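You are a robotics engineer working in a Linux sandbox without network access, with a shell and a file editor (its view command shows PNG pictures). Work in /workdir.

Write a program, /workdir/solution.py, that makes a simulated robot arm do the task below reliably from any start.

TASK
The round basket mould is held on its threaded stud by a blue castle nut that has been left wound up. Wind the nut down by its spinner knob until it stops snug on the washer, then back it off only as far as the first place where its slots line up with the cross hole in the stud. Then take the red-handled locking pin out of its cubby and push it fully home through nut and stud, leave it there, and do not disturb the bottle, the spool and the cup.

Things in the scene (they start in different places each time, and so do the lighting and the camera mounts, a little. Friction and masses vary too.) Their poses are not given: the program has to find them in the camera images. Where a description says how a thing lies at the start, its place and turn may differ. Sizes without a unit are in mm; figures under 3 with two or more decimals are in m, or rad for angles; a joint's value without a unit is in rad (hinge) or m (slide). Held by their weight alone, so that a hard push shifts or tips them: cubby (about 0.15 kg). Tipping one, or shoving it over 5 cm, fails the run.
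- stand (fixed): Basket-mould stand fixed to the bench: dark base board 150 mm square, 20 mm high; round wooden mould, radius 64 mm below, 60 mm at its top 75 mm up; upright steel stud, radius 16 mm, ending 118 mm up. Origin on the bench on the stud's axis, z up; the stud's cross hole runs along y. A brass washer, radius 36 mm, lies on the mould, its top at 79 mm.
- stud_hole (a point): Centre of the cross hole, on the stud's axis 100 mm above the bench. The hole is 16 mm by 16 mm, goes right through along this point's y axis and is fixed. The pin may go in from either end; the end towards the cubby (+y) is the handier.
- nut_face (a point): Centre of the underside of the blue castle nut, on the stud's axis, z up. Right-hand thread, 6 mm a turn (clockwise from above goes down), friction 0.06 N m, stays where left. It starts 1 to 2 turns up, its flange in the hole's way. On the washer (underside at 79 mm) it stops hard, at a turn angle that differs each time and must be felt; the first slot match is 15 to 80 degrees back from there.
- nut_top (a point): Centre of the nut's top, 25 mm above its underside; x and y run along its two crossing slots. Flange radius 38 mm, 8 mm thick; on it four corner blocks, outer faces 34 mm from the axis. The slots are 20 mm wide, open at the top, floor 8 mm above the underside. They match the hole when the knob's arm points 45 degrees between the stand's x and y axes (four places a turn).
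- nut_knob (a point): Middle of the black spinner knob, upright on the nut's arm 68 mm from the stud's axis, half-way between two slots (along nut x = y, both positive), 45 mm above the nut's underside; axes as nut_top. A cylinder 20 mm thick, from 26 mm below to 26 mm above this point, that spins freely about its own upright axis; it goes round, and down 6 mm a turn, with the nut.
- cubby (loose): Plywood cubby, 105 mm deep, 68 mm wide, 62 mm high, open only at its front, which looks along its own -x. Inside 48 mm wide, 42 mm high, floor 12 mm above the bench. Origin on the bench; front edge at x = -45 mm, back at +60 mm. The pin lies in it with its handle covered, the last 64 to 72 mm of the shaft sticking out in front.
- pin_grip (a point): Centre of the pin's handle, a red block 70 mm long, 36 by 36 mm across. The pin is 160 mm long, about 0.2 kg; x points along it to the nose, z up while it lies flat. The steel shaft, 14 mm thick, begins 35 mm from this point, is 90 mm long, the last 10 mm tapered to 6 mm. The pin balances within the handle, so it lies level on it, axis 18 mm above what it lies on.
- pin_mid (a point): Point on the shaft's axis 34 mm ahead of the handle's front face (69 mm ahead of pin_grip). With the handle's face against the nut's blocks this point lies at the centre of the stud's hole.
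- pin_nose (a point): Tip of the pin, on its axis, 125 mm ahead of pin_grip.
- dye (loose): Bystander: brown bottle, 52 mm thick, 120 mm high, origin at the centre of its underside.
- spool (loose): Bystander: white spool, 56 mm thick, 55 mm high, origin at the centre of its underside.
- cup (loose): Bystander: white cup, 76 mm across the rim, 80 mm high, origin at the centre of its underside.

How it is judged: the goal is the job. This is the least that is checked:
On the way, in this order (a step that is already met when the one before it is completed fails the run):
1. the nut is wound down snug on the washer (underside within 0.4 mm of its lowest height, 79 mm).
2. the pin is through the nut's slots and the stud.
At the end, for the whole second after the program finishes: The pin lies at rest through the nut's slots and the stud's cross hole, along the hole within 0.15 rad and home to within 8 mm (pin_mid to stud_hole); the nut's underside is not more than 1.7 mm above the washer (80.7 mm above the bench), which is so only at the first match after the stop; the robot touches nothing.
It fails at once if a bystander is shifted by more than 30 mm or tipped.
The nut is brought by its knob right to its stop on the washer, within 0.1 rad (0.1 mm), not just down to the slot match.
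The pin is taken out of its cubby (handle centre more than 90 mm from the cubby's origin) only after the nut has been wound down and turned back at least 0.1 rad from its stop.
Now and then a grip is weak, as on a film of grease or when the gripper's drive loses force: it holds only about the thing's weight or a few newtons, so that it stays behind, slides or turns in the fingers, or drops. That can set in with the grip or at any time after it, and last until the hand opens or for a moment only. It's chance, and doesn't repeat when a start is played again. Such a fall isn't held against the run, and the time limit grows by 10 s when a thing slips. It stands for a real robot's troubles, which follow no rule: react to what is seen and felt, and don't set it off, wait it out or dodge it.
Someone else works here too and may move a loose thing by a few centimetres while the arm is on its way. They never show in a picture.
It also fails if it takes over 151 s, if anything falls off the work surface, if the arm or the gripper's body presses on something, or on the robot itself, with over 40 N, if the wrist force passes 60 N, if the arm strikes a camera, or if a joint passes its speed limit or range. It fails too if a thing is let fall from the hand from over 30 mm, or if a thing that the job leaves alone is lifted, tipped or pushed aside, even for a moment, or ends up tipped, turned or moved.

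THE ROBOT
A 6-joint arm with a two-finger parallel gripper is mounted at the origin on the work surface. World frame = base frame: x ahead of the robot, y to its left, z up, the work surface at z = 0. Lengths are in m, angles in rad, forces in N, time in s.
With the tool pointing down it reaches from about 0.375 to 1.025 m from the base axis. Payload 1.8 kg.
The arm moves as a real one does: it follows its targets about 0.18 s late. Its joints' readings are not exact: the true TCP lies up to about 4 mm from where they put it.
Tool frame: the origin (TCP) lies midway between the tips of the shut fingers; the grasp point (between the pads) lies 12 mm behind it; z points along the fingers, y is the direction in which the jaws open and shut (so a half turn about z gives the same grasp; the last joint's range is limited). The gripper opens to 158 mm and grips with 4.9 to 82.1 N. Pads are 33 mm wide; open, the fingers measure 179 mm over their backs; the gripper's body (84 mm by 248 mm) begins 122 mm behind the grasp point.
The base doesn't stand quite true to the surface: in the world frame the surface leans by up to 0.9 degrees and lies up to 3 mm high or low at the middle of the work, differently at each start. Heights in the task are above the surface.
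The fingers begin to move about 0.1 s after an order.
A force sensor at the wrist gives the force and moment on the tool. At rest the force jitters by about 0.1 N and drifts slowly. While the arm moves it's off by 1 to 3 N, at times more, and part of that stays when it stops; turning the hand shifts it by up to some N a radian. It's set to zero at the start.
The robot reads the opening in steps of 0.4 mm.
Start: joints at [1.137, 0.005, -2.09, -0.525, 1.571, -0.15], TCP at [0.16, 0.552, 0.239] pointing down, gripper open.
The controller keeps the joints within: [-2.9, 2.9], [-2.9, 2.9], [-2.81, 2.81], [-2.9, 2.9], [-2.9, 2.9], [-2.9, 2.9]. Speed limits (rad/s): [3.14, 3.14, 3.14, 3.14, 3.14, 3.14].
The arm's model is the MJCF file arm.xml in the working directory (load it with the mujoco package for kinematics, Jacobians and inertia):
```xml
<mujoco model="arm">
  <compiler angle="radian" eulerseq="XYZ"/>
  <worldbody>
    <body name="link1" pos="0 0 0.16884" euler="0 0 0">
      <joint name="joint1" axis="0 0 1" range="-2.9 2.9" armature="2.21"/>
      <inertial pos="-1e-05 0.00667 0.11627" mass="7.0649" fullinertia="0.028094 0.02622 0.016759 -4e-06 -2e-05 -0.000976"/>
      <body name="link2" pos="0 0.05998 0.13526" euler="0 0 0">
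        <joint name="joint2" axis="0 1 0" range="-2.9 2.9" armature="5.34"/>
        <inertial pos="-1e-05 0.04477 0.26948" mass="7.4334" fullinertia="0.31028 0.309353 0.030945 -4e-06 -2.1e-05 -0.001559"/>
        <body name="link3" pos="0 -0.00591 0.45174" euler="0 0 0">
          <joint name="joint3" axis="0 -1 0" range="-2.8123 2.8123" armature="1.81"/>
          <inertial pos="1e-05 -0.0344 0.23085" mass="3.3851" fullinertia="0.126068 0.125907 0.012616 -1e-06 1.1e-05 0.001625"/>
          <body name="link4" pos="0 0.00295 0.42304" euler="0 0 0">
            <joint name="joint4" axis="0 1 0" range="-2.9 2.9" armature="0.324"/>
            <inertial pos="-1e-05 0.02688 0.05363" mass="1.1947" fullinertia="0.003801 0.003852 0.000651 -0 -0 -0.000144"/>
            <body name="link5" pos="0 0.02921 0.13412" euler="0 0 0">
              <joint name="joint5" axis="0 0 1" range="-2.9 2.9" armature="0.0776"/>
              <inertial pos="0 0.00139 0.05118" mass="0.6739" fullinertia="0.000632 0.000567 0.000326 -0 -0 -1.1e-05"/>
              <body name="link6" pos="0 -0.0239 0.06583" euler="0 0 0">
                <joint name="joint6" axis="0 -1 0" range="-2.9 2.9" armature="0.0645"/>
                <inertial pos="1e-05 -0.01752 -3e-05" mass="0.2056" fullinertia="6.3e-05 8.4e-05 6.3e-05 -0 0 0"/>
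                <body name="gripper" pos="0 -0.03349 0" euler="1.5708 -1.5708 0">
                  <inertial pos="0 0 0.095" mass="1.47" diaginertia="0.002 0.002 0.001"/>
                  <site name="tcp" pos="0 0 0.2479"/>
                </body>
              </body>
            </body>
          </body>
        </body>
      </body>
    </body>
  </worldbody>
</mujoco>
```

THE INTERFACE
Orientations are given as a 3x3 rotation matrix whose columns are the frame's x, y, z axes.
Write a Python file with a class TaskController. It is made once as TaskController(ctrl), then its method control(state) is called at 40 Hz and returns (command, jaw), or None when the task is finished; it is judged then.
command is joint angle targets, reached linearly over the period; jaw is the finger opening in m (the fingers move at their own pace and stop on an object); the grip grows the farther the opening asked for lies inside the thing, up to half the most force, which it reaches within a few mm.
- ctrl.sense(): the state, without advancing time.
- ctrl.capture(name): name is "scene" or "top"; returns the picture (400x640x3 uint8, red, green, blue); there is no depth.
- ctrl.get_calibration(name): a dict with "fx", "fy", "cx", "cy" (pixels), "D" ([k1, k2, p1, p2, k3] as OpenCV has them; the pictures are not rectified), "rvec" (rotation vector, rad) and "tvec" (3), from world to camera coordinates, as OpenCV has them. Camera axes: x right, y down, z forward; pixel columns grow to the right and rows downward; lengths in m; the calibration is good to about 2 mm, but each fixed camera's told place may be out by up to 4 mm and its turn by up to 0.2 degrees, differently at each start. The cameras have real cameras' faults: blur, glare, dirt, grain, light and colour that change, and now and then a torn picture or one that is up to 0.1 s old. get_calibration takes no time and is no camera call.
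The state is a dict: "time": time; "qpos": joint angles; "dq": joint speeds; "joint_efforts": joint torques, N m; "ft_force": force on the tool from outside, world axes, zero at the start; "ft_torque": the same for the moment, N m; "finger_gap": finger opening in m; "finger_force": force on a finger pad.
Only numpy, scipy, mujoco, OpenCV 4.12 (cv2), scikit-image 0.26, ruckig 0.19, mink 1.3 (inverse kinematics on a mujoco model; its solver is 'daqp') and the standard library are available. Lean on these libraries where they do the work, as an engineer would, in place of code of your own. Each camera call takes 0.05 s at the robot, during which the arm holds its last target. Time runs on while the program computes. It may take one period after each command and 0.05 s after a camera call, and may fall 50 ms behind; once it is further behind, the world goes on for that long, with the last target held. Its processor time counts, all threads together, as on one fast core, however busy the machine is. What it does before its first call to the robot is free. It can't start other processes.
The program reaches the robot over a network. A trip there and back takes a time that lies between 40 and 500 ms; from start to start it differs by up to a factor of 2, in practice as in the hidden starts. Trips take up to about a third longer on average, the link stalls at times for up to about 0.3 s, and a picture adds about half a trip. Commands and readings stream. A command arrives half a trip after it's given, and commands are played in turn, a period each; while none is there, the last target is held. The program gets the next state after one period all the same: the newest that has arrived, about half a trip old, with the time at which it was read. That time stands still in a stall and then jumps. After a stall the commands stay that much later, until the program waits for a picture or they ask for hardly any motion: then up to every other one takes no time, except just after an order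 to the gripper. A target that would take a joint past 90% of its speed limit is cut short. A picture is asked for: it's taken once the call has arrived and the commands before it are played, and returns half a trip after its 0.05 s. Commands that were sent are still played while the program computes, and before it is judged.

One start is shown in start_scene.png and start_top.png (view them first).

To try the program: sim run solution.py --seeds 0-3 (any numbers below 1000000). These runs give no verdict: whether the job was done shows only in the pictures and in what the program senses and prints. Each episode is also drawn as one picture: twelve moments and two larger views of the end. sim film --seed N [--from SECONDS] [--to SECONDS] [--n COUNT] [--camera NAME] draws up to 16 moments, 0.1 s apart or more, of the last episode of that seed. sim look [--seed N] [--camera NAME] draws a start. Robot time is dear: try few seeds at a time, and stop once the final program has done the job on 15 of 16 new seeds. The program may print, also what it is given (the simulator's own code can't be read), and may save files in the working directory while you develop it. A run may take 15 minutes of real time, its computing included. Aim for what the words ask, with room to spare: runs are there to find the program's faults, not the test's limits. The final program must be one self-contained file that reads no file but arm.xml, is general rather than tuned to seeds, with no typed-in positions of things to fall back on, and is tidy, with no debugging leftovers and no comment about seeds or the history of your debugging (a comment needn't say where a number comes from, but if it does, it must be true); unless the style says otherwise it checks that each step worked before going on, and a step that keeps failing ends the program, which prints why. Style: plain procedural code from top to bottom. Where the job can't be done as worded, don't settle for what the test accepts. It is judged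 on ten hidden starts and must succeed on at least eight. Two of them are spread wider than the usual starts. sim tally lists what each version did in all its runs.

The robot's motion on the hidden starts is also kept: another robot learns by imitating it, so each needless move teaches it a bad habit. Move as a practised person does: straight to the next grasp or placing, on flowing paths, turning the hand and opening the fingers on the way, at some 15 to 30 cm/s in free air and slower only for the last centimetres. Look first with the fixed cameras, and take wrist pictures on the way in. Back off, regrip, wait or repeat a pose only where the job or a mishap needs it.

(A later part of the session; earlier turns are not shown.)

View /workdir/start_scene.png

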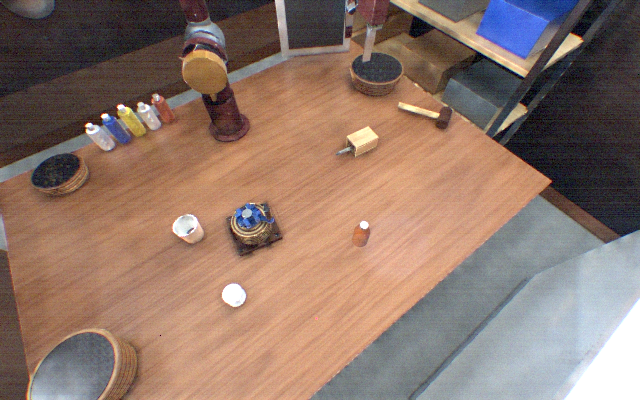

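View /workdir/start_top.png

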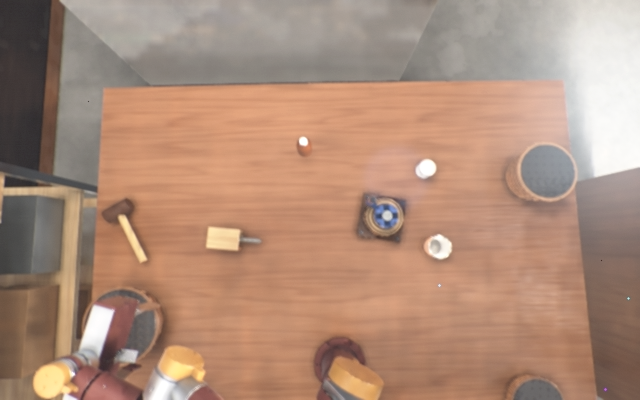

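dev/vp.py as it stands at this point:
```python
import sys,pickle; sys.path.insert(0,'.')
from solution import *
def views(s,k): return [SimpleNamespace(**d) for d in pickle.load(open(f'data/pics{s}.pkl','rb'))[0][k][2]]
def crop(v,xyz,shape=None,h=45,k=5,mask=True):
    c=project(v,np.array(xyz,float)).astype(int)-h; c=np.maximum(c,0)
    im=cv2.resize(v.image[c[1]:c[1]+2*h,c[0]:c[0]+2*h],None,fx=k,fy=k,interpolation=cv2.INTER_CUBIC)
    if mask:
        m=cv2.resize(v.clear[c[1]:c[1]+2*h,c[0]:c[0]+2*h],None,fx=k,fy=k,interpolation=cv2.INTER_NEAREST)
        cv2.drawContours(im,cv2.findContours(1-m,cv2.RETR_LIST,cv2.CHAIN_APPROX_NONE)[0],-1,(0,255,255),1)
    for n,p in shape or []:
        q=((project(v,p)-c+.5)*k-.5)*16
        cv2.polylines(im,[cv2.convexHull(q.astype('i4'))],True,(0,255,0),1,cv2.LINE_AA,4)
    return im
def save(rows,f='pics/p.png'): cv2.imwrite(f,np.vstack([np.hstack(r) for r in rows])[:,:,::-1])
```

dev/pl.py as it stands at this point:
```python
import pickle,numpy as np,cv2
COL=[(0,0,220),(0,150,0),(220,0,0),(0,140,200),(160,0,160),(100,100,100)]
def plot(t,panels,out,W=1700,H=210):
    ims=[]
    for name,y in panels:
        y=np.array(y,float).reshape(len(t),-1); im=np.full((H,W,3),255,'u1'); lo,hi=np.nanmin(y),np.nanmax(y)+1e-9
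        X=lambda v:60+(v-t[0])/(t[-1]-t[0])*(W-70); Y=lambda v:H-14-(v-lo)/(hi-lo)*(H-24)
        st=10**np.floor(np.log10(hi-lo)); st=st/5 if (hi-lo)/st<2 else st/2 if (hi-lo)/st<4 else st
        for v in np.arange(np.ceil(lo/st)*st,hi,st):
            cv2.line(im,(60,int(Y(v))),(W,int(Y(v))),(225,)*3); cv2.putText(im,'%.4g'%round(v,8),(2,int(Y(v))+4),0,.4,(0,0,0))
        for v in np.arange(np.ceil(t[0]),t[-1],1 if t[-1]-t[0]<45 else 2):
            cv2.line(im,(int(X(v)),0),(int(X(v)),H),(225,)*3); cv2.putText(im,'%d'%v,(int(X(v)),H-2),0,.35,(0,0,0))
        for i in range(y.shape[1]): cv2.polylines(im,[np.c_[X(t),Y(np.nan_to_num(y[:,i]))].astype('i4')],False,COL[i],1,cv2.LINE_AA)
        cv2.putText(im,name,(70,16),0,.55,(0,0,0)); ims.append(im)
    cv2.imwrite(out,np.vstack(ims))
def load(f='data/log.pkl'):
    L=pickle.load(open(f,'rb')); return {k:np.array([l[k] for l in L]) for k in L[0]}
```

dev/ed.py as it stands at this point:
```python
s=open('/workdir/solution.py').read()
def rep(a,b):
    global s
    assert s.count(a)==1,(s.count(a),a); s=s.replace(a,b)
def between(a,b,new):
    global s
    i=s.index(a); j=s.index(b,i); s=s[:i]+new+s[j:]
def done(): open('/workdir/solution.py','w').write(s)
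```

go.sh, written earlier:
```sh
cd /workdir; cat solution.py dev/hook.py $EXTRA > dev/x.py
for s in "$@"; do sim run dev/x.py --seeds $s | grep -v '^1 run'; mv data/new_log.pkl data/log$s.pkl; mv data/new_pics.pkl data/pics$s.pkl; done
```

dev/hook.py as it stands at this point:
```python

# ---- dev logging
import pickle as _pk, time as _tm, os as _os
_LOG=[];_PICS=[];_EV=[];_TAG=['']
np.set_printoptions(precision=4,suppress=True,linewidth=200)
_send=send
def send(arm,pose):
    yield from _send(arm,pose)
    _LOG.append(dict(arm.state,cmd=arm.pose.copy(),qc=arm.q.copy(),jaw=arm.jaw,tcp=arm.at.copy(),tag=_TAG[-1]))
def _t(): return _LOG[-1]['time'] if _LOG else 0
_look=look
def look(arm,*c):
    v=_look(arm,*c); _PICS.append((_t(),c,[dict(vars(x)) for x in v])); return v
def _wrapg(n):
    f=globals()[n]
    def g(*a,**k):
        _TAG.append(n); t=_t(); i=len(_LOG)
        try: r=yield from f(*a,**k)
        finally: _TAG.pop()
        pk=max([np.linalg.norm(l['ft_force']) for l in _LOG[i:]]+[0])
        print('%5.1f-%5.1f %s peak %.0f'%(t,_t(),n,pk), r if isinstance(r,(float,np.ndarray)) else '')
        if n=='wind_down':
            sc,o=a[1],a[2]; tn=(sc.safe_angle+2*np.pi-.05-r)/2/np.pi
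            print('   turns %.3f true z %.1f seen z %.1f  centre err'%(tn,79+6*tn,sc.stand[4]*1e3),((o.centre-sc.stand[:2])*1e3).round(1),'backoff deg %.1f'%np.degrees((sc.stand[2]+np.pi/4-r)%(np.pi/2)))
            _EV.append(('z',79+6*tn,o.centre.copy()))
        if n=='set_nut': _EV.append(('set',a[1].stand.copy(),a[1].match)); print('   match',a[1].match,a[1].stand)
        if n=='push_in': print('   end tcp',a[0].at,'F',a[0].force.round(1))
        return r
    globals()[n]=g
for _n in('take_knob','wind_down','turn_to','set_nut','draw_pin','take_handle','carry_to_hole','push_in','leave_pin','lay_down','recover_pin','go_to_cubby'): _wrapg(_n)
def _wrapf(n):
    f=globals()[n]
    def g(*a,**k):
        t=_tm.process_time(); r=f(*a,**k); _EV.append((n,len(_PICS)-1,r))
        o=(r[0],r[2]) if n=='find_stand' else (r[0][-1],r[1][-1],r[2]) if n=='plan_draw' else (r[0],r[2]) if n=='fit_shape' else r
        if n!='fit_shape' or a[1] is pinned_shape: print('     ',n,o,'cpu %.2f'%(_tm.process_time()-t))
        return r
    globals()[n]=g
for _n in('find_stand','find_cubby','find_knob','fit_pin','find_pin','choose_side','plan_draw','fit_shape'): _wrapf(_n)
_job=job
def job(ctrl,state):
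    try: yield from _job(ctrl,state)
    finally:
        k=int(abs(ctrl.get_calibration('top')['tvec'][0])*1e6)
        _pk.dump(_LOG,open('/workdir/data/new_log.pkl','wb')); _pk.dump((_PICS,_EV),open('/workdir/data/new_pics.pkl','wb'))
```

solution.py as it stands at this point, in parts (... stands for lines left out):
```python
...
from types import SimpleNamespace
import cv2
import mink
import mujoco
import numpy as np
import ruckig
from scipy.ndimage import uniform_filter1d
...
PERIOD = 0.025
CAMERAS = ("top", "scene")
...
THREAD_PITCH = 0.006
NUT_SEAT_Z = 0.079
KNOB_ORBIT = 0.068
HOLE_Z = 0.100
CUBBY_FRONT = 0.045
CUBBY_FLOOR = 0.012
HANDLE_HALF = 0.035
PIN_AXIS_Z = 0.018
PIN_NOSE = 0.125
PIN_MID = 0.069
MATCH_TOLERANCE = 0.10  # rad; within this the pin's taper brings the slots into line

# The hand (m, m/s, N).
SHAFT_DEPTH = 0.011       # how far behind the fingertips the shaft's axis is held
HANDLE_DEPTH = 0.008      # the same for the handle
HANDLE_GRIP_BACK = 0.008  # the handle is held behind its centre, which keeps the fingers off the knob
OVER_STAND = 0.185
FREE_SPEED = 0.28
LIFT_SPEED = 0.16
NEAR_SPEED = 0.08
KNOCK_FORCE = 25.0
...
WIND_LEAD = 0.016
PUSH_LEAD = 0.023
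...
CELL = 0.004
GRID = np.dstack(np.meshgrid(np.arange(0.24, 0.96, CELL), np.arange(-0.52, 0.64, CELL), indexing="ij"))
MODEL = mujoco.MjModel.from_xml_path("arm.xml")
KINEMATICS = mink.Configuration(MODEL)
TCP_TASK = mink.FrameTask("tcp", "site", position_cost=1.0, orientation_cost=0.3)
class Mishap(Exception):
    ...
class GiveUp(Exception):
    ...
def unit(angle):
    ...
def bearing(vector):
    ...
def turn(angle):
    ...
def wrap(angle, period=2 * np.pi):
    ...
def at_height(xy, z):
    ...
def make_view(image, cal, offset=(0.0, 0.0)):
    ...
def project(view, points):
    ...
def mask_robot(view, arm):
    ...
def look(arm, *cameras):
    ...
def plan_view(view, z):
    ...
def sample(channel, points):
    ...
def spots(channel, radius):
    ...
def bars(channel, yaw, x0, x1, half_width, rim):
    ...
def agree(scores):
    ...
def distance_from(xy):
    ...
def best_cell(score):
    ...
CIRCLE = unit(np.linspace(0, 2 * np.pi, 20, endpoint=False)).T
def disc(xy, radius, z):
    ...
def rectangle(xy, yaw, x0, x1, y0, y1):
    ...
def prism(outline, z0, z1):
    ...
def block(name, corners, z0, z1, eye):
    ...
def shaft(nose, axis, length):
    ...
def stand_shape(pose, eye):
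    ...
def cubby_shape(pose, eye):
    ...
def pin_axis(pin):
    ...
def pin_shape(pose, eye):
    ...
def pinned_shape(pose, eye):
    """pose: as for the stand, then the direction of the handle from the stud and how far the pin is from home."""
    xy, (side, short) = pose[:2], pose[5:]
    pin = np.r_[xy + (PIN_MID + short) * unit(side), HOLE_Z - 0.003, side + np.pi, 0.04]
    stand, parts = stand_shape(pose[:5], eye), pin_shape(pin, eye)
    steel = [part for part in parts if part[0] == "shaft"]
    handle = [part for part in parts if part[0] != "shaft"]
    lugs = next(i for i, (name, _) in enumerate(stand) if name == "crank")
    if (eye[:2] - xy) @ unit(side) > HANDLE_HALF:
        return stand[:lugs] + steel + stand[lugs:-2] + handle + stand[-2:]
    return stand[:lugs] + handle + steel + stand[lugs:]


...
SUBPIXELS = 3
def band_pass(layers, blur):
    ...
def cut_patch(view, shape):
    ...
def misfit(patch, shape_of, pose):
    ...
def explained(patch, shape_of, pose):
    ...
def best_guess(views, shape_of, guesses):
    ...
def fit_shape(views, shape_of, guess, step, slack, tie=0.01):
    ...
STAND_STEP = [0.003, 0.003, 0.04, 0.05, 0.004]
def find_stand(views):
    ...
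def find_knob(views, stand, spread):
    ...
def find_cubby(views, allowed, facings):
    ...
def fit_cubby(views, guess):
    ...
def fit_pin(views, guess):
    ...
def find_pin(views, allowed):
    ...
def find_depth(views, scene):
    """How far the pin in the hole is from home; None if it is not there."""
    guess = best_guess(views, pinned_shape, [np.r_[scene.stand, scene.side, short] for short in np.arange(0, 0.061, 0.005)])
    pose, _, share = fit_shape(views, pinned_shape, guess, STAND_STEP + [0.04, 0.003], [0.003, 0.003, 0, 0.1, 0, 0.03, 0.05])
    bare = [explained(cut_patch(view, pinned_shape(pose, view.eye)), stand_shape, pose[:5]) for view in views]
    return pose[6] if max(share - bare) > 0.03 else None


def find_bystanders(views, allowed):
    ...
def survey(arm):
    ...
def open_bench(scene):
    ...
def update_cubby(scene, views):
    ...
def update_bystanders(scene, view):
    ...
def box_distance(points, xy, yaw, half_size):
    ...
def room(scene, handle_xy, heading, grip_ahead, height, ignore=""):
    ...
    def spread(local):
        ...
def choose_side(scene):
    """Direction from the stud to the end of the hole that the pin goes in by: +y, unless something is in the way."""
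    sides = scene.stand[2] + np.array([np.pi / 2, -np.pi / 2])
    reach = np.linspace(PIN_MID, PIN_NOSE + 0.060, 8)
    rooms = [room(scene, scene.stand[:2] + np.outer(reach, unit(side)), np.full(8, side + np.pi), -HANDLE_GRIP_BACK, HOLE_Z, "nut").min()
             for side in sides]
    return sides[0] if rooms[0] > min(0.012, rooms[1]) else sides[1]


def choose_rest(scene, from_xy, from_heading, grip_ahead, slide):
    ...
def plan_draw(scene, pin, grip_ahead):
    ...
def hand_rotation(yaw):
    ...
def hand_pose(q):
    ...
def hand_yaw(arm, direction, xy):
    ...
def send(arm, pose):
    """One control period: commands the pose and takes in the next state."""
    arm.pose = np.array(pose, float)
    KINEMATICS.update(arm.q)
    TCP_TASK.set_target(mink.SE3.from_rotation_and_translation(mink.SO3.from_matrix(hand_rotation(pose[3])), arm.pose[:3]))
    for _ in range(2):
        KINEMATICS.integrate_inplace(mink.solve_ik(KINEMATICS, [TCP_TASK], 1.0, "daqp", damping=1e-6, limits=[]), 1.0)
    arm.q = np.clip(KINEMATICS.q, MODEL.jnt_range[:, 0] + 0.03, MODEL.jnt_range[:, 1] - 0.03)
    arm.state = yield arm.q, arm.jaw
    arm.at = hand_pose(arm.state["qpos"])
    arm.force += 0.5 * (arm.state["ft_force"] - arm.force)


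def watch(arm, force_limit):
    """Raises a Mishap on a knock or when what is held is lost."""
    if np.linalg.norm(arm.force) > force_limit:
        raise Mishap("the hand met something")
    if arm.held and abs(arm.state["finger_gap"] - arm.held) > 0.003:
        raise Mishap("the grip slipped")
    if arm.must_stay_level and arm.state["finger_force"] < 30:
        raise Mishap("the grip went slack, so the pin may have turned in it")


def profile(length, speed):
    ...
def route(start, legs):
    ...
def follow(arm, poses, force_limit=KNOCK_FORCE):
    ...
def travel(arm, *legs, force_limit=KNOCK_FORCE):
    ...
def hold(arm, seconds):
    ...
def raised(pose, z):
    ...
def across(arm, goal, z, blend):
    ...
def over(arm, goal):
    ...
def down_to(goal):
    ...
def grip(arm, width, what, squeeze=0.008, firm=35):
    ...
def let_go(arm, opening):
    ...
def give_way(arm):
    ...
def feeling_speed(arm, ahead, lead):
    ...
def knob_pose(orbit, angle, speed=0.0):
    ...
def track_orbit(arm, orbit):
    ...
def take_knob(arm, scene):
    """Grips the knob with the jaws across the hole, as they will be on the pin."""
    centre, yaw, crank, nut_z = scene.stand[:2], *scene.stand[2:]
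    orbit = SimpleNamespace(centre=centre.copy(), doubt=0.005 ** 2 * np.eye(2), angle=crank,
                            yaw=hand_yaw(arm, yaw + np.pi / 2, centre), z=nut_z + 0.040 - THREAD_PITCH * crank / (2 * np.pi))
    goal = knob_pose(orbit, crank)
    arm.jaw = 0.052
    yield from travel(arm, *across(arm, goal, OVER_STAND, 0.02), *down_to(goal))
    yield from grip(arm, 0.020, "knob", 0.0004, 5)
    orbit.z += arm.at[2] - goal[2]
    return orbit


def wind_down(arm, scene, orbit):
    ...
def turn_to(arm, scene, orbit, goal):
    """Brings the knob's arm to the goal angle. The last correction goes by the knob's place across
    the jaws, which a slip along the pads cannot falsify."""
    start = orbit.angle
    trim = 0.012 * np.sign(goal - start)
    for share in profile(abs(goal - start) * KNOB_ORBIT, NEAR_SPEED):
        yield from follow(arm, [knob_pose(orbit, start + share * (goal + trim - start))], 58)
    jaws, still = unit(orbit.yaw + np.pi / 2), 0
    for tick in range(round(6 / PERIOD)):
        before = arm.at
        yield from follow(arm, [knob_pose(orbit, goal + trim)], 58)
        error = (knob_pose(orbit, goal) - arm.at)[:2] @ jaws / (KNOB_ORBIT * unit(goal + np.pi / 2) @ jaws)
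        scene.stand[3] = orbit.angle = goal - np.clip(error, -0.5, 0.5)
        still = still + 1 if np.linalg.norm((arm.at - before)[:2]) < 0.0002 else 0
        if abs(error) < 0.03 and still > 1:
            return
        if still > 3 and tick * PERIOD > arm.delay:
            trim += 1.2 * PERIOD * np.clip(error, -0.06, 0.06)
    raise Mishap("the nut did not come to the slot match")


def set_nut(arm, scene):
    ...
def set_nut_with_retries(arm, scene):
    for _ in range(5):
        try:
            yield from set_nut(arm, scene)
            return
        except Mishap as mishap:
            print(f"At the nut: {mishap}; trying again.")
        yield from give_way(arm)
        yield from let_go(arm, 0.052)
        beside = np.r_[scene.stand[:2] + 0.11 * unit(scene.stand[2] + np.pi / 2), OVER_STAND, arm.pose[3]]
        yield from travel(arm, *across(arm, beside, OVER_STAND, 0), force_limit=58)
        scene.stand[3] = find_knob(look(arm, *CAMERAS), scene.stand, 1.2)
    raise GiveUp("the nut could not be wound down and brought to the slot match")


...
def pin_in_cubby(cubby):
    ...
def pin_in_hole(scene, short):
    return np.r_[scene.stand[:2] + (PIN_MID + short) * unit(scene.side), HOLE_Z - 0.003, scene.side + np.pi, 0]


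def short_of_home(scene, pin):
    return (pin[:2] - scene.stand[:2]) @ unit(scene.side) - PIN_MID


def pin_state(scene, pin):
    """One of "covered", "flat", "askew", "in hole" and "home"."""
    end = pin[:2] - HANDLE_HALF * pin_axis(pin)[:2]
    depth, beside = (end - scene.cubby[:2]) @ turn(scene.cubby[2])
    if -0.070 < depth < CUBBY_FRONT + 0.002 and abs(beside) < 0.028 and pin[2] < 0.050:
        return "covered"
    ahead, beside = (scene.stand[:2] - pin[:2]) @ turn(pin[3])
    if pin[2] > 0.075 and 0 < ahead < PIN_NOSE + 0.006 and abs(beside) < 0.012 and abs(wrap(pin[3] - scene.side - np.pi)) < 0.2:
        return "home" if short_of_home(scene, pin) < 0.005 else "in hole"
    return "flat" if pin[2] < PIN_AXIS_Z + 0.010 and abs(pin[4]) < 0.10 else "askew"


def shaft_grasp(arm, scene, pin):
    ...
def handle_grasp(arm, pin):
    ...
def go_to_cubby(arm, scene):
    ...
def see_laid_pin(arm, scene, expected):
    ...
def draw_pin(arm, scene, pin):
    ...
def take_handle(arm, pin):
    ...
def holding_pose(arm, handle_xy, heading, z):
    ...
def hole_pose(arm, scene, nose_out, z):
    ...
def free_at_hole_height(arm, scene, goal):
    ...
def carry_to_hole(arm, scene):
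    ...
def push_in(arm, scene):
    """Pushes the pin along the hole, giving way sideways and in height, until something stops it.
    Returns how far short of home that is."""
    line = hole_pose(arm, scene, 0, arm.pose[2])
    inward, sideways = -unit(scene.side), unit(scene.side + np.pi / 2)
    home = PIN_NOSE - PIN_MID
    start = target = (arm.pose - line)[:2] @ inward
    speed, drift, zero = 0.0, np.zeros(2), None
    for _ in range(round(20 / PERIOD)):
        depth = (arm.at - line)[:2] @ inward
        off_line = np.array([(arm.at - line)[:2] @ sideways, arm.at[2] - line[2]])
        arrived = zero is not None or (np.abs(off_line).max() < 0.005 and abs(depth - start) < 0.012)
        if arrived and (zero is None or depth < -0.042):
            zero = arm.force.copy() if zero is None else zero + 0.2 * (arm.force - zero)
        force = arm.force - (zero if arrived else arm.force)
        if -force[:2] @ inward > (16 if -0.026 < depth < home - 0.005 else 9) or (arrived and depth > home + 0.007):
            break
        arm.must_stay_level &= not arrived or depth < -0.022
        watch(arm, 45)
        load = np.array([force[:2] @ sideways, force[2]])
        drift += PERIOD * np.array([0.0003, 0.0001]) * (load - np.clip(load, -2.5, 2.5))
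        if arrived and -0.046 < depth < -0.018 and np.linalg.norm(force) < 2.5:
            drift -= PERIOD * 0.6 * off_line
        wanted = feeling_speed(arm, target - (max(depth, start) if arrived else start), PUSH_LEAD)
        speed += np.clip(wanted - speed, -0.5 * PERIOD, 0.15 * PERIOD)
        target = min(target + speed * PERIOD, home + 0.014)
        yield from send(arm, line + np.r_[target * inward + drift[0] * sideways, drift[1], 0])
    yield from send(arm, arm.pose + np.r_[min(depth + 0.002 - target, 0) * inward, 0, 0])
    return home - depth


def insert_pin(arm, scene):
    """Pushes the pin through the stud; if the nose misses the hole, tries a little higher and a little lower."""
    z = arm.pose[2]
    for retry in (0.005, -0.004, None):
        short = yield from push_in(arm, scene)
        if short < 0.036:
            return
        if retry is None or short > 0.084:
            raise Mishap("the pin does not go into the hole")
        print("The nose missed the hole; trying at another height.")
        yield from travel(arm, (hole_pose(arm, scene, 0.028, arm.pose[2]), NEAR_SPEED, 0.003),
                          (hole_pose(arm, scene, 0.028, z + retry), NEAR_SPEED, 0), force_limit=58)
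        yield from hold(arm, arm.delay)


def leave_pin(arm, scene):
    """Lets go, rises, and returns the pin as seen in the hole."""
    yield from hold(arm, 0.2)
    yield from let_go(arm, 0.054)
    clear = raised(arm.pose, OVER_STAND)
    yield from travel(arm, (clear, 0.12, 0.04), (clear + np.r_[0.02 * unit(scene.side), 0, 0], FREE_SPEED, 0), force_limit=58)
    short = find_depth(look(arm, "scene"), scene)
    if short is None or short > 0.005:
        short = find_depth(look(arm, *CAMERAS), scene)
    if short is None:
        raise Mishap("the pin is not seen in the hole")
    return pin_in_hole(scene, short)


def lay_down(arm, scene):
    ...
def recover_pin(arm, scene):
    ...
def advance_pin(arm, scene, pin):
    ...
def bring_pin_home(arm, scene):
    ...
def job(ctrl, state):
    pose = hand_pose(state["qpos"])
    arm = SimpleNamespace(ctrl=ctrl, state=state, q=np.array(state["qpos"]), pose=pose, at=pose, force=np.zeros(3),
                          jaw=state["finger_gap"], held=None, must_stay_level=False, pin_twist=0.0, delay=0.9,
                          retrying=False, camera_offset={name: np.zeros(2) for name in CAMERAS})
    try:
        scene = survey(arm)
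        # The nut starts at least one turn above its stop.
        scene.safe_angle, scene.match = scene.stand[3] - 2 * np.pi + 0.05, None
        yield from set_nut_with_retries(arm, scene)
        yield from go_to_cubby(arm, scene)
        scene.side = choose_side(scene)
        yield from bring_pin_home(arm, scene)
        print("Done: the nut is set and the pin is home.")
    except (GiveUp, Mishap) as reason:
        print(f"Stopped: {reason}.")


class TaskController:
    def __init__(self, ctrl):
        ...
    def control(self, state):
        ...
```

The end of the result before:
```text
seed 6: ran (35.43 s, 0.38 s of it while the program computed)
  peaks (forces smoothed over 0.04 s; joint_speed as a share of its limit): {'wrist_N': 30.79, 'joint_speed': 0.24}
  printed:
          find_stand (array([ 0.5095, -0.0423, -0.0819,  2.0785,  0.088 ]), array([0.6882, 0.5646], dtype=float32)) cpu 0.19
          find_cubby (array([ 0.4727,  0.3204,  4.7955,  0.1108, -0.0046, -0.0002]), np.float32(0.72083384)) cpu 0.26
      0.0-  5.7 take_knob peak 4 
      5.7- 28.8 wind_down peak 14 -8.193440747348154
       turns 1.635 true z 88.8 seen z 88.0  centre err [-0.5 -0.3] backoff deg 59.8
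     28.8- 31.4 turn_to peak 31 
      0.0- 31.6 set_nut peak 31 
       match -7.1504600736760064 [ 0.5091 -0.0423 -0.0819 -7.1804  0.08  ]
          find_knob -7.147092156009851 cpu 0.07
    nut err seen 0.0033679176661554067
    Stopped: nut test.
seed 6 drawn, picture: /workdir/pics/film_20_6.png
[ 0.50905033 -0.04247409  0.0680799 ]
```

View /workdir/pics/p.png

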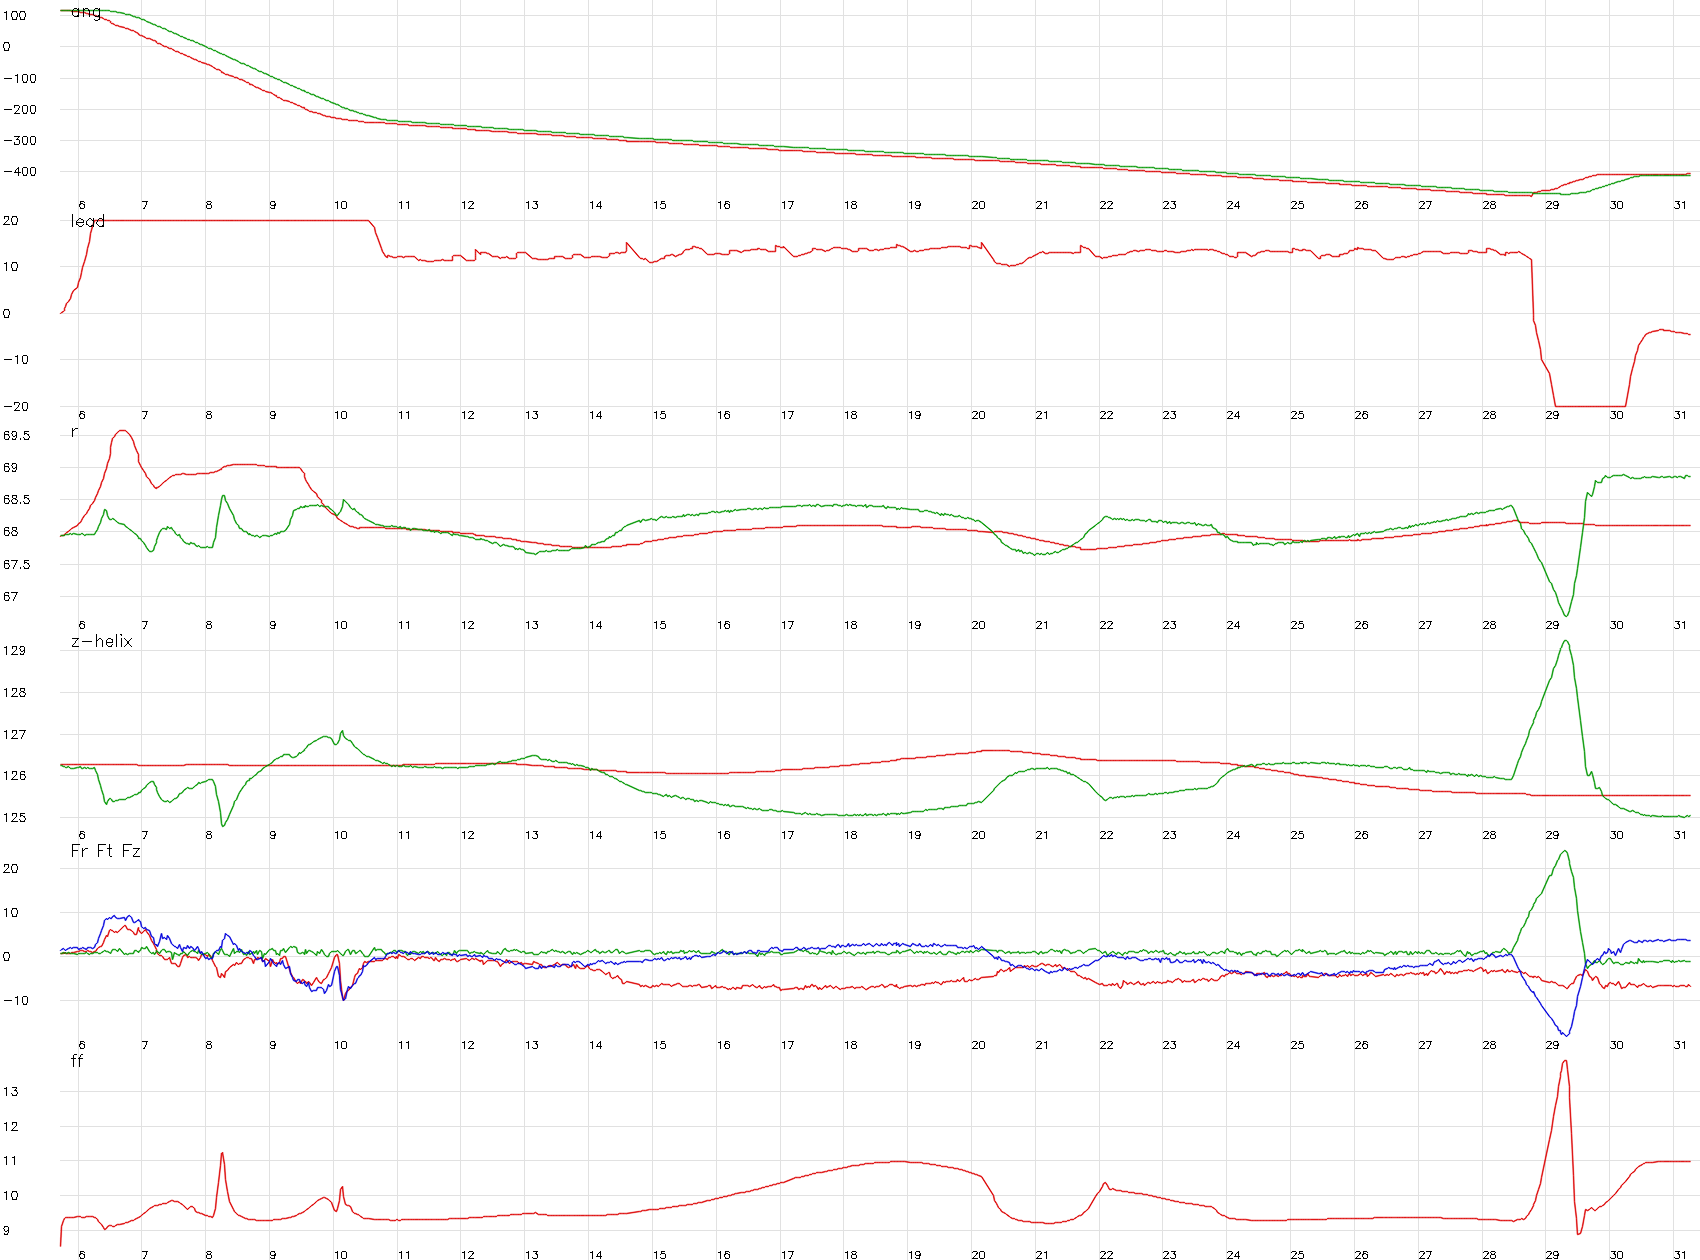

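```bash
cd /workdir; python - <<'E'
import sys; sys.path.insert(0,'dev')
from vp import *
from pl import *
from scipy.optimize import least_squares
rows=[[],[]]
for s,k in ((0,3),(1,3),(11,4),(8,2),('6a',1),(6,1)):
    L=load(f'data/log{s}.pkl'); P,E=pickle.load(open(f'data/pics{s}.pkl','rb'))
    i=np.flatnonzero(L['tag']=='wind_down'); X=L['tcp'][i]
    c=least_squares(lambda c:np.linalg.norm(X[:,:2]-c,axis=1)-.068,X[:,:2].mean(0)).x
    st=[e for e in E if e[0]=='find_stand'][0][2][0]; fin=[e for e in E if e[0]=='set'][0]
    j=np.flatnonzero(L['tag']=='set_nut')[0]
    j2=j+np.argmax(L['finger_force'][j:]<1)
    print(s,'start FK-vis %.3f'%wrap(bearing(X[5,:2]-c)-st[3]),'end FK-match: at let_go %.3f, at opening %.3f, after %.3f'%tuple(wrap(bearing(L['tcp'][min(q,len(L['tcp'])-1),:2]-c)-fin[2]) for q in (j,j2-1,j2+4)),end=' vis ')
    for v in views(s,k):
        if v.clear[tuple(project(v,np.r_[fin[1][:2],.1]).astype(int)[::-1])]:
            p,_,sh=fit_shape([v],stand_shape,np.r_[fin[1][:3],fin[2],fin[1][4]],STAND_STEP,[.003,.003,0,1,0]); print('%.3f'%(p[3]-fin[2]),end=' ')
            if len(rows[0])<4: rows[0].append(crop(v,[*p[:2],.1],stand_shape(p,v.eye)[-24:],h=25,k=9)); rows[1].append(crop(v,[*p[:2],.1],h=25,k=9))
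    print()
save(rows)
E
```

View /workdir/pics/p.png

```text
0 start FK-vis 2.737 end FK-match: at let_go -0.014, at opening 0.011, after -0.032 vis -0.003 0.026 
1 start FK-vis 2.444 end FK-match: at let_go -0.016, at opening -0.005, after 0.010 vis -0.132 -0.134 
11 start FK-vis -2.491 end FK-match: at let_go 0.024, at opening 0.030, after 0.001 vis 0.027 0.057 
8 start FK-vis 0.683 end FK-match: at let_go -0.026, at opening 0.005, after -0.001 vis 0.021 0.018 
6a start FK-vis 2.899 end FK-match: at let_go -0.025, at opening -0.001, after -0.026 vis 0.022 
6 start FK-vis 2.967 end FK-match: at let_go -0.041, at opening -0.027, after -0.018 vis 0.003
```

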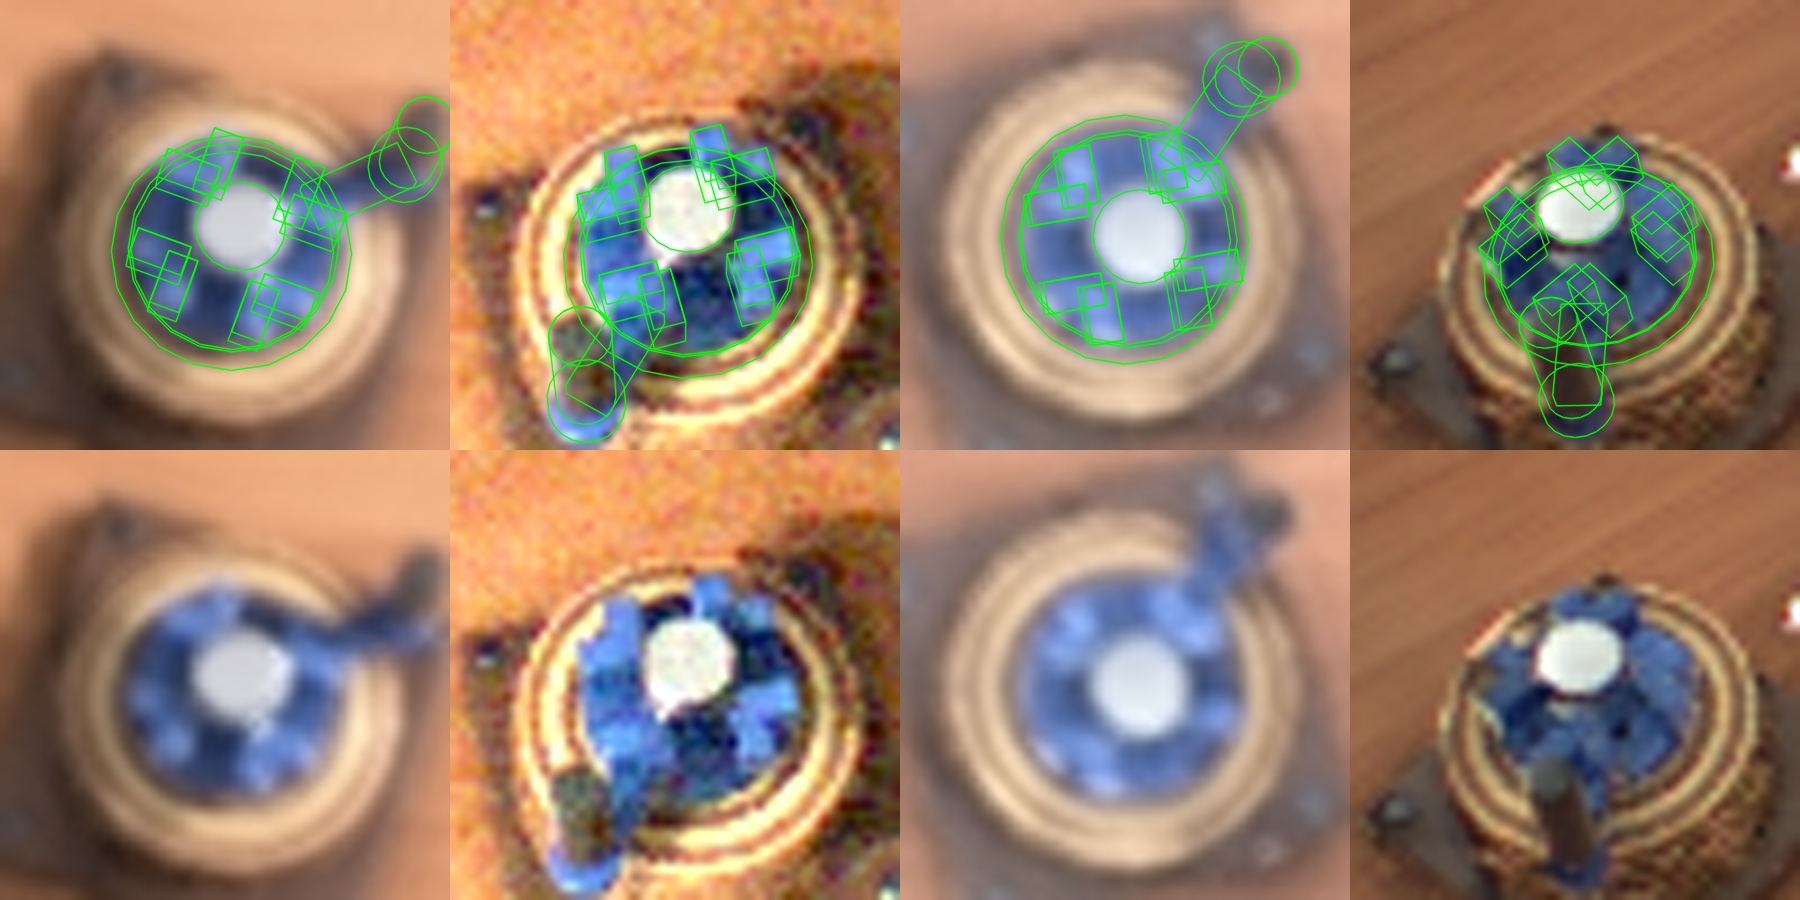

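```bash
cd /workdir; python - <<'E'
import sys; sys.path.insert(0,'dev')
from ed import *
rep('''    yield from grip(arm, 0.020, "knob", 0.0004, 5)
''','''    # A light grip lets the pads creep, so the stiff arm does not fight the thread.
    yield from grip(arm, 0.020, "knob", squeeze=0.0010 if arm.retrying else 0.0005, firm=6)
''')
rep('''    if arm.held and abs(arm.state["finger_gap"] - arm.held) > 0.003:''','''    if arm.held and (abs(arm.state["finger_gap"] - arm.held) > 0.003 or arm.squeeze < 1):''')
rep('''    arm.force += 0.5 * (arm.state["ft_force"] - arm.force)
''','''    arm.force += 0.5 * (arm.state["ft_force"] - arm.force)
    arm.squeeze += 0.4 * (arm.state["finger_force"] - arm.squeeze)
''')
rep("force=np.zeros(3),\n","force=np.zeros(3), squeeze=0.0,\n")
rep("trim = 0.012 *","trim = 0.02 *")
rep("abs(error) < 0.03 and still > 1","abs(error) < 0.04 and still > 1")
rep('''            print(f"At the nut: {mishap}; trying again.")
''','''            print(f"At the nut: {mishap}; trying again.")
            arm.retrying = True
''')
rep("PIN_MID = 0.069\n","PIN_MID = 0.069\nPIN_SEATED = 0.073      # handle's centre from the stud's axis when its face meets the nut's flange\n")
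rep("    home = PIN_NOSE - PIN_MID\n","    home = PIN_NOSE - PIN_SEATED\n")
rep('''    Returns how far short of home that is."""''','''    Returns how far short of home that is, and whether it was felt."""''')
rep('''        if -force[:2] @ inward > (16 if -0.026 < depth < home - 0.005 else 9) or (arrived and depth > home + 0.007):
            break''','''        felt = -force[:2] @ inward > (15 if depth > -0.026 else 8)
        if felt or (arrived and depth > home + 0.009):
            break''')
rep("home + 0.014)","home + 0.022)")
rep("    return home - depth\n","    return home - depth, felt\n")
rep('''        short = yield from push_in(arm, scene)
        if short < 0.036:
            return
        if retry is None or short > 0.084:''','''        short, felt = yield from push_in(arm, scene)
        scene.felt_home = felt and short < 0.015
        if short < 0.032:
            return
        if retry is None or short > 0.079:''')
rep('''"home" if short_of_home(scene, pin) < 0.005 else "in hole"''','''"home" if scene.felt_home and short_of_home(scene, pin) < SEEN_HOME else "in hole"''')
rep("MATCH_TOLERANCE = 0.10  # rad; within this the pin's taper brings the slots into line\n","MATCH_TOLERANCE = 0.11  # rad; within this the pin's taper brings the slots into line\nSEEN_HOME = 0.0045      # the pictures give the pin's depth to a few mm\n")
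rep("short is None or short > 0.005","short is None or short > SEEN_HOME")
rep("(PIN_MID + short) * unit(side)","(PIN_SEATED + short) * unit(side)")
rep("(PIN_MID + short) * unit(scene.side)","(PIN_SEATED + short) * unit(scene.side)")
rep("unit(scene.side) - PIN_MID","unit(scene.side) - PIN_SEATED")
rep("np.linspace(PIN_MID,","np.linspace(PIN_SEATED,")
rep("PIN_MID = 0.069\n","")
rep("np.arange(0, 0.061, 0.005)","np.arange(0, 0.056, 0.005)")
rep("scene.side = choose_side(scene)","scene.side, scene.felt_home = choose_side(scene), False")
rep('''    """Lets go, rises, and returns the pin as seen in the hole."""
    yield from hold(arm, 0.2)''','''    """Lets go, rises, and returns the pin as seen in the hole."""
    yield from hold(arm, 0.25)''')
done()
E
sed -i "s/r if isinstance(r,(float,np.ndarray))/r if isinstance(r,(float,np.ndarray,tuple))/; s/_EV.append((n,len(_PICS)-1,r))/_EV.append((n,len(_PICS)-1,_pk.loads(_pk.dumps(r))))/" dev/hook.py
cat >> dev/hook.py <<'E'
_job2=job
def job(ctrl,state):
    yield from _job2(ctrl,state)
    w=[(l['tag'],round(l['time'],1)) for l in _LOG if l['jaw']<.03 and abs(l['jaw']-.0195)>.001 and 0<l['finger_force']<35]
    print('slack:',w[:1],w[-1:],len(w))
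E
bash dev/go.sh 2 9 4
```

```text
seed 2: ran (46.88 s, 1.21 s of it while the program computed)
  peaks (forces smoothed over 0.04 s; joint_speed as a share of its limit): {'wrist_N': 33.74, 'joint_speed': 0.38}
  printed:
          find_stand (array([ 0.525 , -0.0461, -0.2865,  6.2973,  0.0875]), array([0.5016, 0.5352], dtype=float32)) cpu 0.30
          find_cubby (array([0.5412, 0.3664, 4.9296, 0.1106, 0.0027, 0.0193]), np.float32(0.73537743)) cpu 0.41
      0.0-  6.6 take_knob peak 5 
      6.6- 22.5 wind_down peak 22 -2.3620812143157597
       turns 1.378 true z 87.3 seen z 87.5  centre err [ 0.2 -0.1] backoff deg 73.9
     22.5- 24.7 turn_to peak 34 
      0.0- 24.9 set_nut peak 34 
       match -1.071886493107674 [ 0.5252 -0.0461 -0.2865 -1.047   0.0802]
          find_knob -1.0335008261543313 cpu 0.04
          find_cubby (array([0.5391, 0.3664, 4.9395, 0.1131, 0.0012, 0.005 ]), np.float32(0.59922355)) cpu 0.09
     24.9- 27.4 go_to_cubby peak 7 
          choose_side 1.2843079970846711 cpu 0.00
          plan_draw (array([0.5607, 0.275 ]), np.float64(4.944491931326581), (array([0.5873, 0.1649]), np.float64(4.425900650674464), np.float64(0.09385329831934076))) cpu 0.04
          fit_pin (array([0.5876, 0.1667, 0.018 , 4.4065, 0.    ]), np.float32(0.7455946)) cpu 0.02
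     27.4- 34.2 draw_pin peak 5 [0.5876 0.1667 0.018  4.4065 0.    ]
     34.2- 36.7 take_handle peak 3 
     36.7- 38.0 carry_to_hole peak 6 
     38.0- 42.7 push_in peak 20 (np.float64(0.0006058658637005387), np.True_)
       end tcp [0.5473 0.0324 0.0945 1.2908] F [  3.4  15.5 -10.3]
          fit_shape (array([ 0.5252, -0.0463, -0.2865, -1.0357,  0.0802,  1.1796,  0.0041]), array([0.4583], dtype=float32)) cpu 0.18
     42.7- 44.3 leave_pin peak 28 [0.5469 0.0278 0.097  4.4259 0.    ]
    Done: the nut is set and the pin is home.
    slack: [('draw_pin', 30.6)] [('take_handle', 36.6)] 12
seed 2 drawn, picture: /workdir/pics/film_21_2.png
seed 9: ran (42.03 s, 0.82 s of it while the program computed)
  peaks (forces smoothed over 0.04 s; joint_speed as a share of its limit): {'wrist_N': 36.56, 'joint_speed': 0.45}
  printed:
          find_stand (array([ 0.5007, -0.0272,  0.19  ,  0.2753,  0.0855]), array([0.601 , 0.5405], dtype=float32)) cpu 0.32
          find_cubby (array([ 0.6036,  0.2663,  3.8828,  0.1117, -0.0035, -0.0021]), np.float32(0.66728127)) cpu 0.38
      0.0-  6.4 take_knob peak 5 
      6.4- 18.5 wind_down peak 25 -7.38508816423578
       turns 1.219 true z 86.3 seen z 85.5  centre err [-1.6 -0.6] backoff deg 29.0
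     18.5- 20.0 turn_to peak 22 
      0.0- 20.2 set_nut peak 25 
       match -6.878588900621238 [ 0.499  -0.0275  0.19   -6.8691  0.0795]
          find_knob -6.845279229777447 cpu 0.05
          find_cubby (array([ 0.6018,  0.2657,  3.8791,  0.1106, -0.0041, -0.0096]), np.float32(0.6671621)) cpu 0.09
     20.2- 22.5 go_to_cubby peak 4 
          choose_side 1.7607908967506931 cpu 0.00
          plan_draw (array([0.5301, 0.2047]), np.float64(3.8727075058207503), (array([0.4575, 0.1886]), np.float64(4.9023835503404865), np.float64(0.09612507505356914))) cpu 0.05
          fit_pin (array([0.4582, 0.1957, 0.018 , 4.8671, 0.    ]), np.float32(0.36847258)) cpu 0.03
     22.5- 29.4 draw_pin peak 5 [0.4582 0.1957 0.018  4.8671 0.    ]
     29.4- 31.9 take_handle peak 3 
     31.9- 33.2 carry_to_hole peak 6 
     33.2- 38.1 push_in peak 19 (np.float64(0.0033409732203105724), np.True_)
       end tcp [0.4842 0.0555 0.0923 1.763 ] F [-7.9 14.7  4.9]
          fit_shape (array([ 0.4993, -0.0277,  0.19  , -6.8515,  0.0795,  1.7295, -0.0006]), array([0.454], dtype=float32)) cpu 0.12
     38.1- 39.6 leave_pin peak 37 [0.4854 0.0436 0.097  4.9024 0.    ]
    Done: the nut is set and the pin is home.
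    slack: [('draw_pin', 25.9)] [('take_handle', 31.9)] 3
seed 9 drawn, picture: /workdir/pics/film_22_9.png
seed 4: ran (79.34 s, 1.32 s of it while the program computed)
  peaks (forces smoothed over 0.04 s; joint_speed as a share of its limit): {'wrist_N': 33.64, 'joint_speed': 0.28}
  printed:
          find_stand (array([ 0.6576, -0.1921, -0.294 ,  2.4944,  0.0908]), array([0.7385, 0.6   ], dtype=float32)) cpu 0.23
          find_cubby (array([ 0.5243,  0.2975,  4.6941,  0.1108, -0.0016,  0.008 ]), np.float32(0.8849955)) cpu 0.27
      0.0-  7.1 take_knob peak 5 
      7.1- 40.9 wind_down peak 23 -8.551217486626214
       turns 1.758 true z 89.5 seen z 90.8  centre err [3.2 1.5] backoff deg 68.1
     40.9- 42.9 turn_to peak 34 
      0.0- 43.1 set_nut peak 34 
       match -7.362545033347486 [ 0.6601 -0.1929 -0.294  -7.3929  0.0801]
          find_knob -7.380082182830183 cpu 0.05
          find_cubby (array([ 0.5246,  0.2986,  4.6776,  0.1118, -0.0011,  0.0048]), np.float32(0.78703135)) cpu 0.10
     43.1- 46.1 go_to_cubby peak 10 
          choose_side 1.276834764024446 cpu 0.00
          plan_draw (array([0.5196, 0.2047]), np.float64(4.682316571964273), (array([0.6856, 0.0293]), np.float64(4.4184274176142395), np.float64(0.19808735189107207))) cpu 0.05
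    With the pin: the grip slipped; trying again.
          find_pin None cpu 0.06
          find_cubby (array([ 0.5265,  0.2968,  4.6878,  0.1095, -0.0066, -0.0039]), np.float32(0.9071886)) cpu 0.15
     50.8- 55.3 recover_pin peak 4 [0.5207 0.3125 0.03   4.6839 0.    ]
          plan_draw (array([0.518, 0.203]), np.float64(4.68389847166918), (array([0.6856, 0.0293]), np.float64(4.4184274176142395), np.float64(0.1980837591797447))) cpu 0.04
          fit_pin (array([0.6844, 0.0295, 0.018 , 4.3933, 0.    ]), np.float32(0.6359042)) cpu 0.02
          find_knob -7.383106265780869 cpu 0.07
     55.3- 65.7 draw_pin peak 5 [0.6844 0.0295 0.018  4.3933 0.    ]
     65.7- 68.3 take_handle peak 2 
     68.3- 69.7 carry_to_hole peak 5 
     69.7- 75.3 push_in peak 18 (np.float64(0.0023444833504580945), np.True_)
       end tcp [ 0.6836 -0.1129  0.0946  1.2832] F [-1.9 17.1  2.1]
          fit_shape (array([ 0.659 , -0.1924, -0.294 , -7.3696,  0.0801,  1.2891,  0.0023]), array([0.5067], dtype=float32)) cpu 0.10
     75.3- 76.9 leave_pin peak 26 [ 0.6819 -0.1208  0.097   4.4184  0.    ]
    Done: the nut is set and the pin is home.
    slack: [('draw_pin', 49.8)] [('take_handle', 68.3)] 45
seed 4 drawn, picture: /workdir/pics/film_23_4.png
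```

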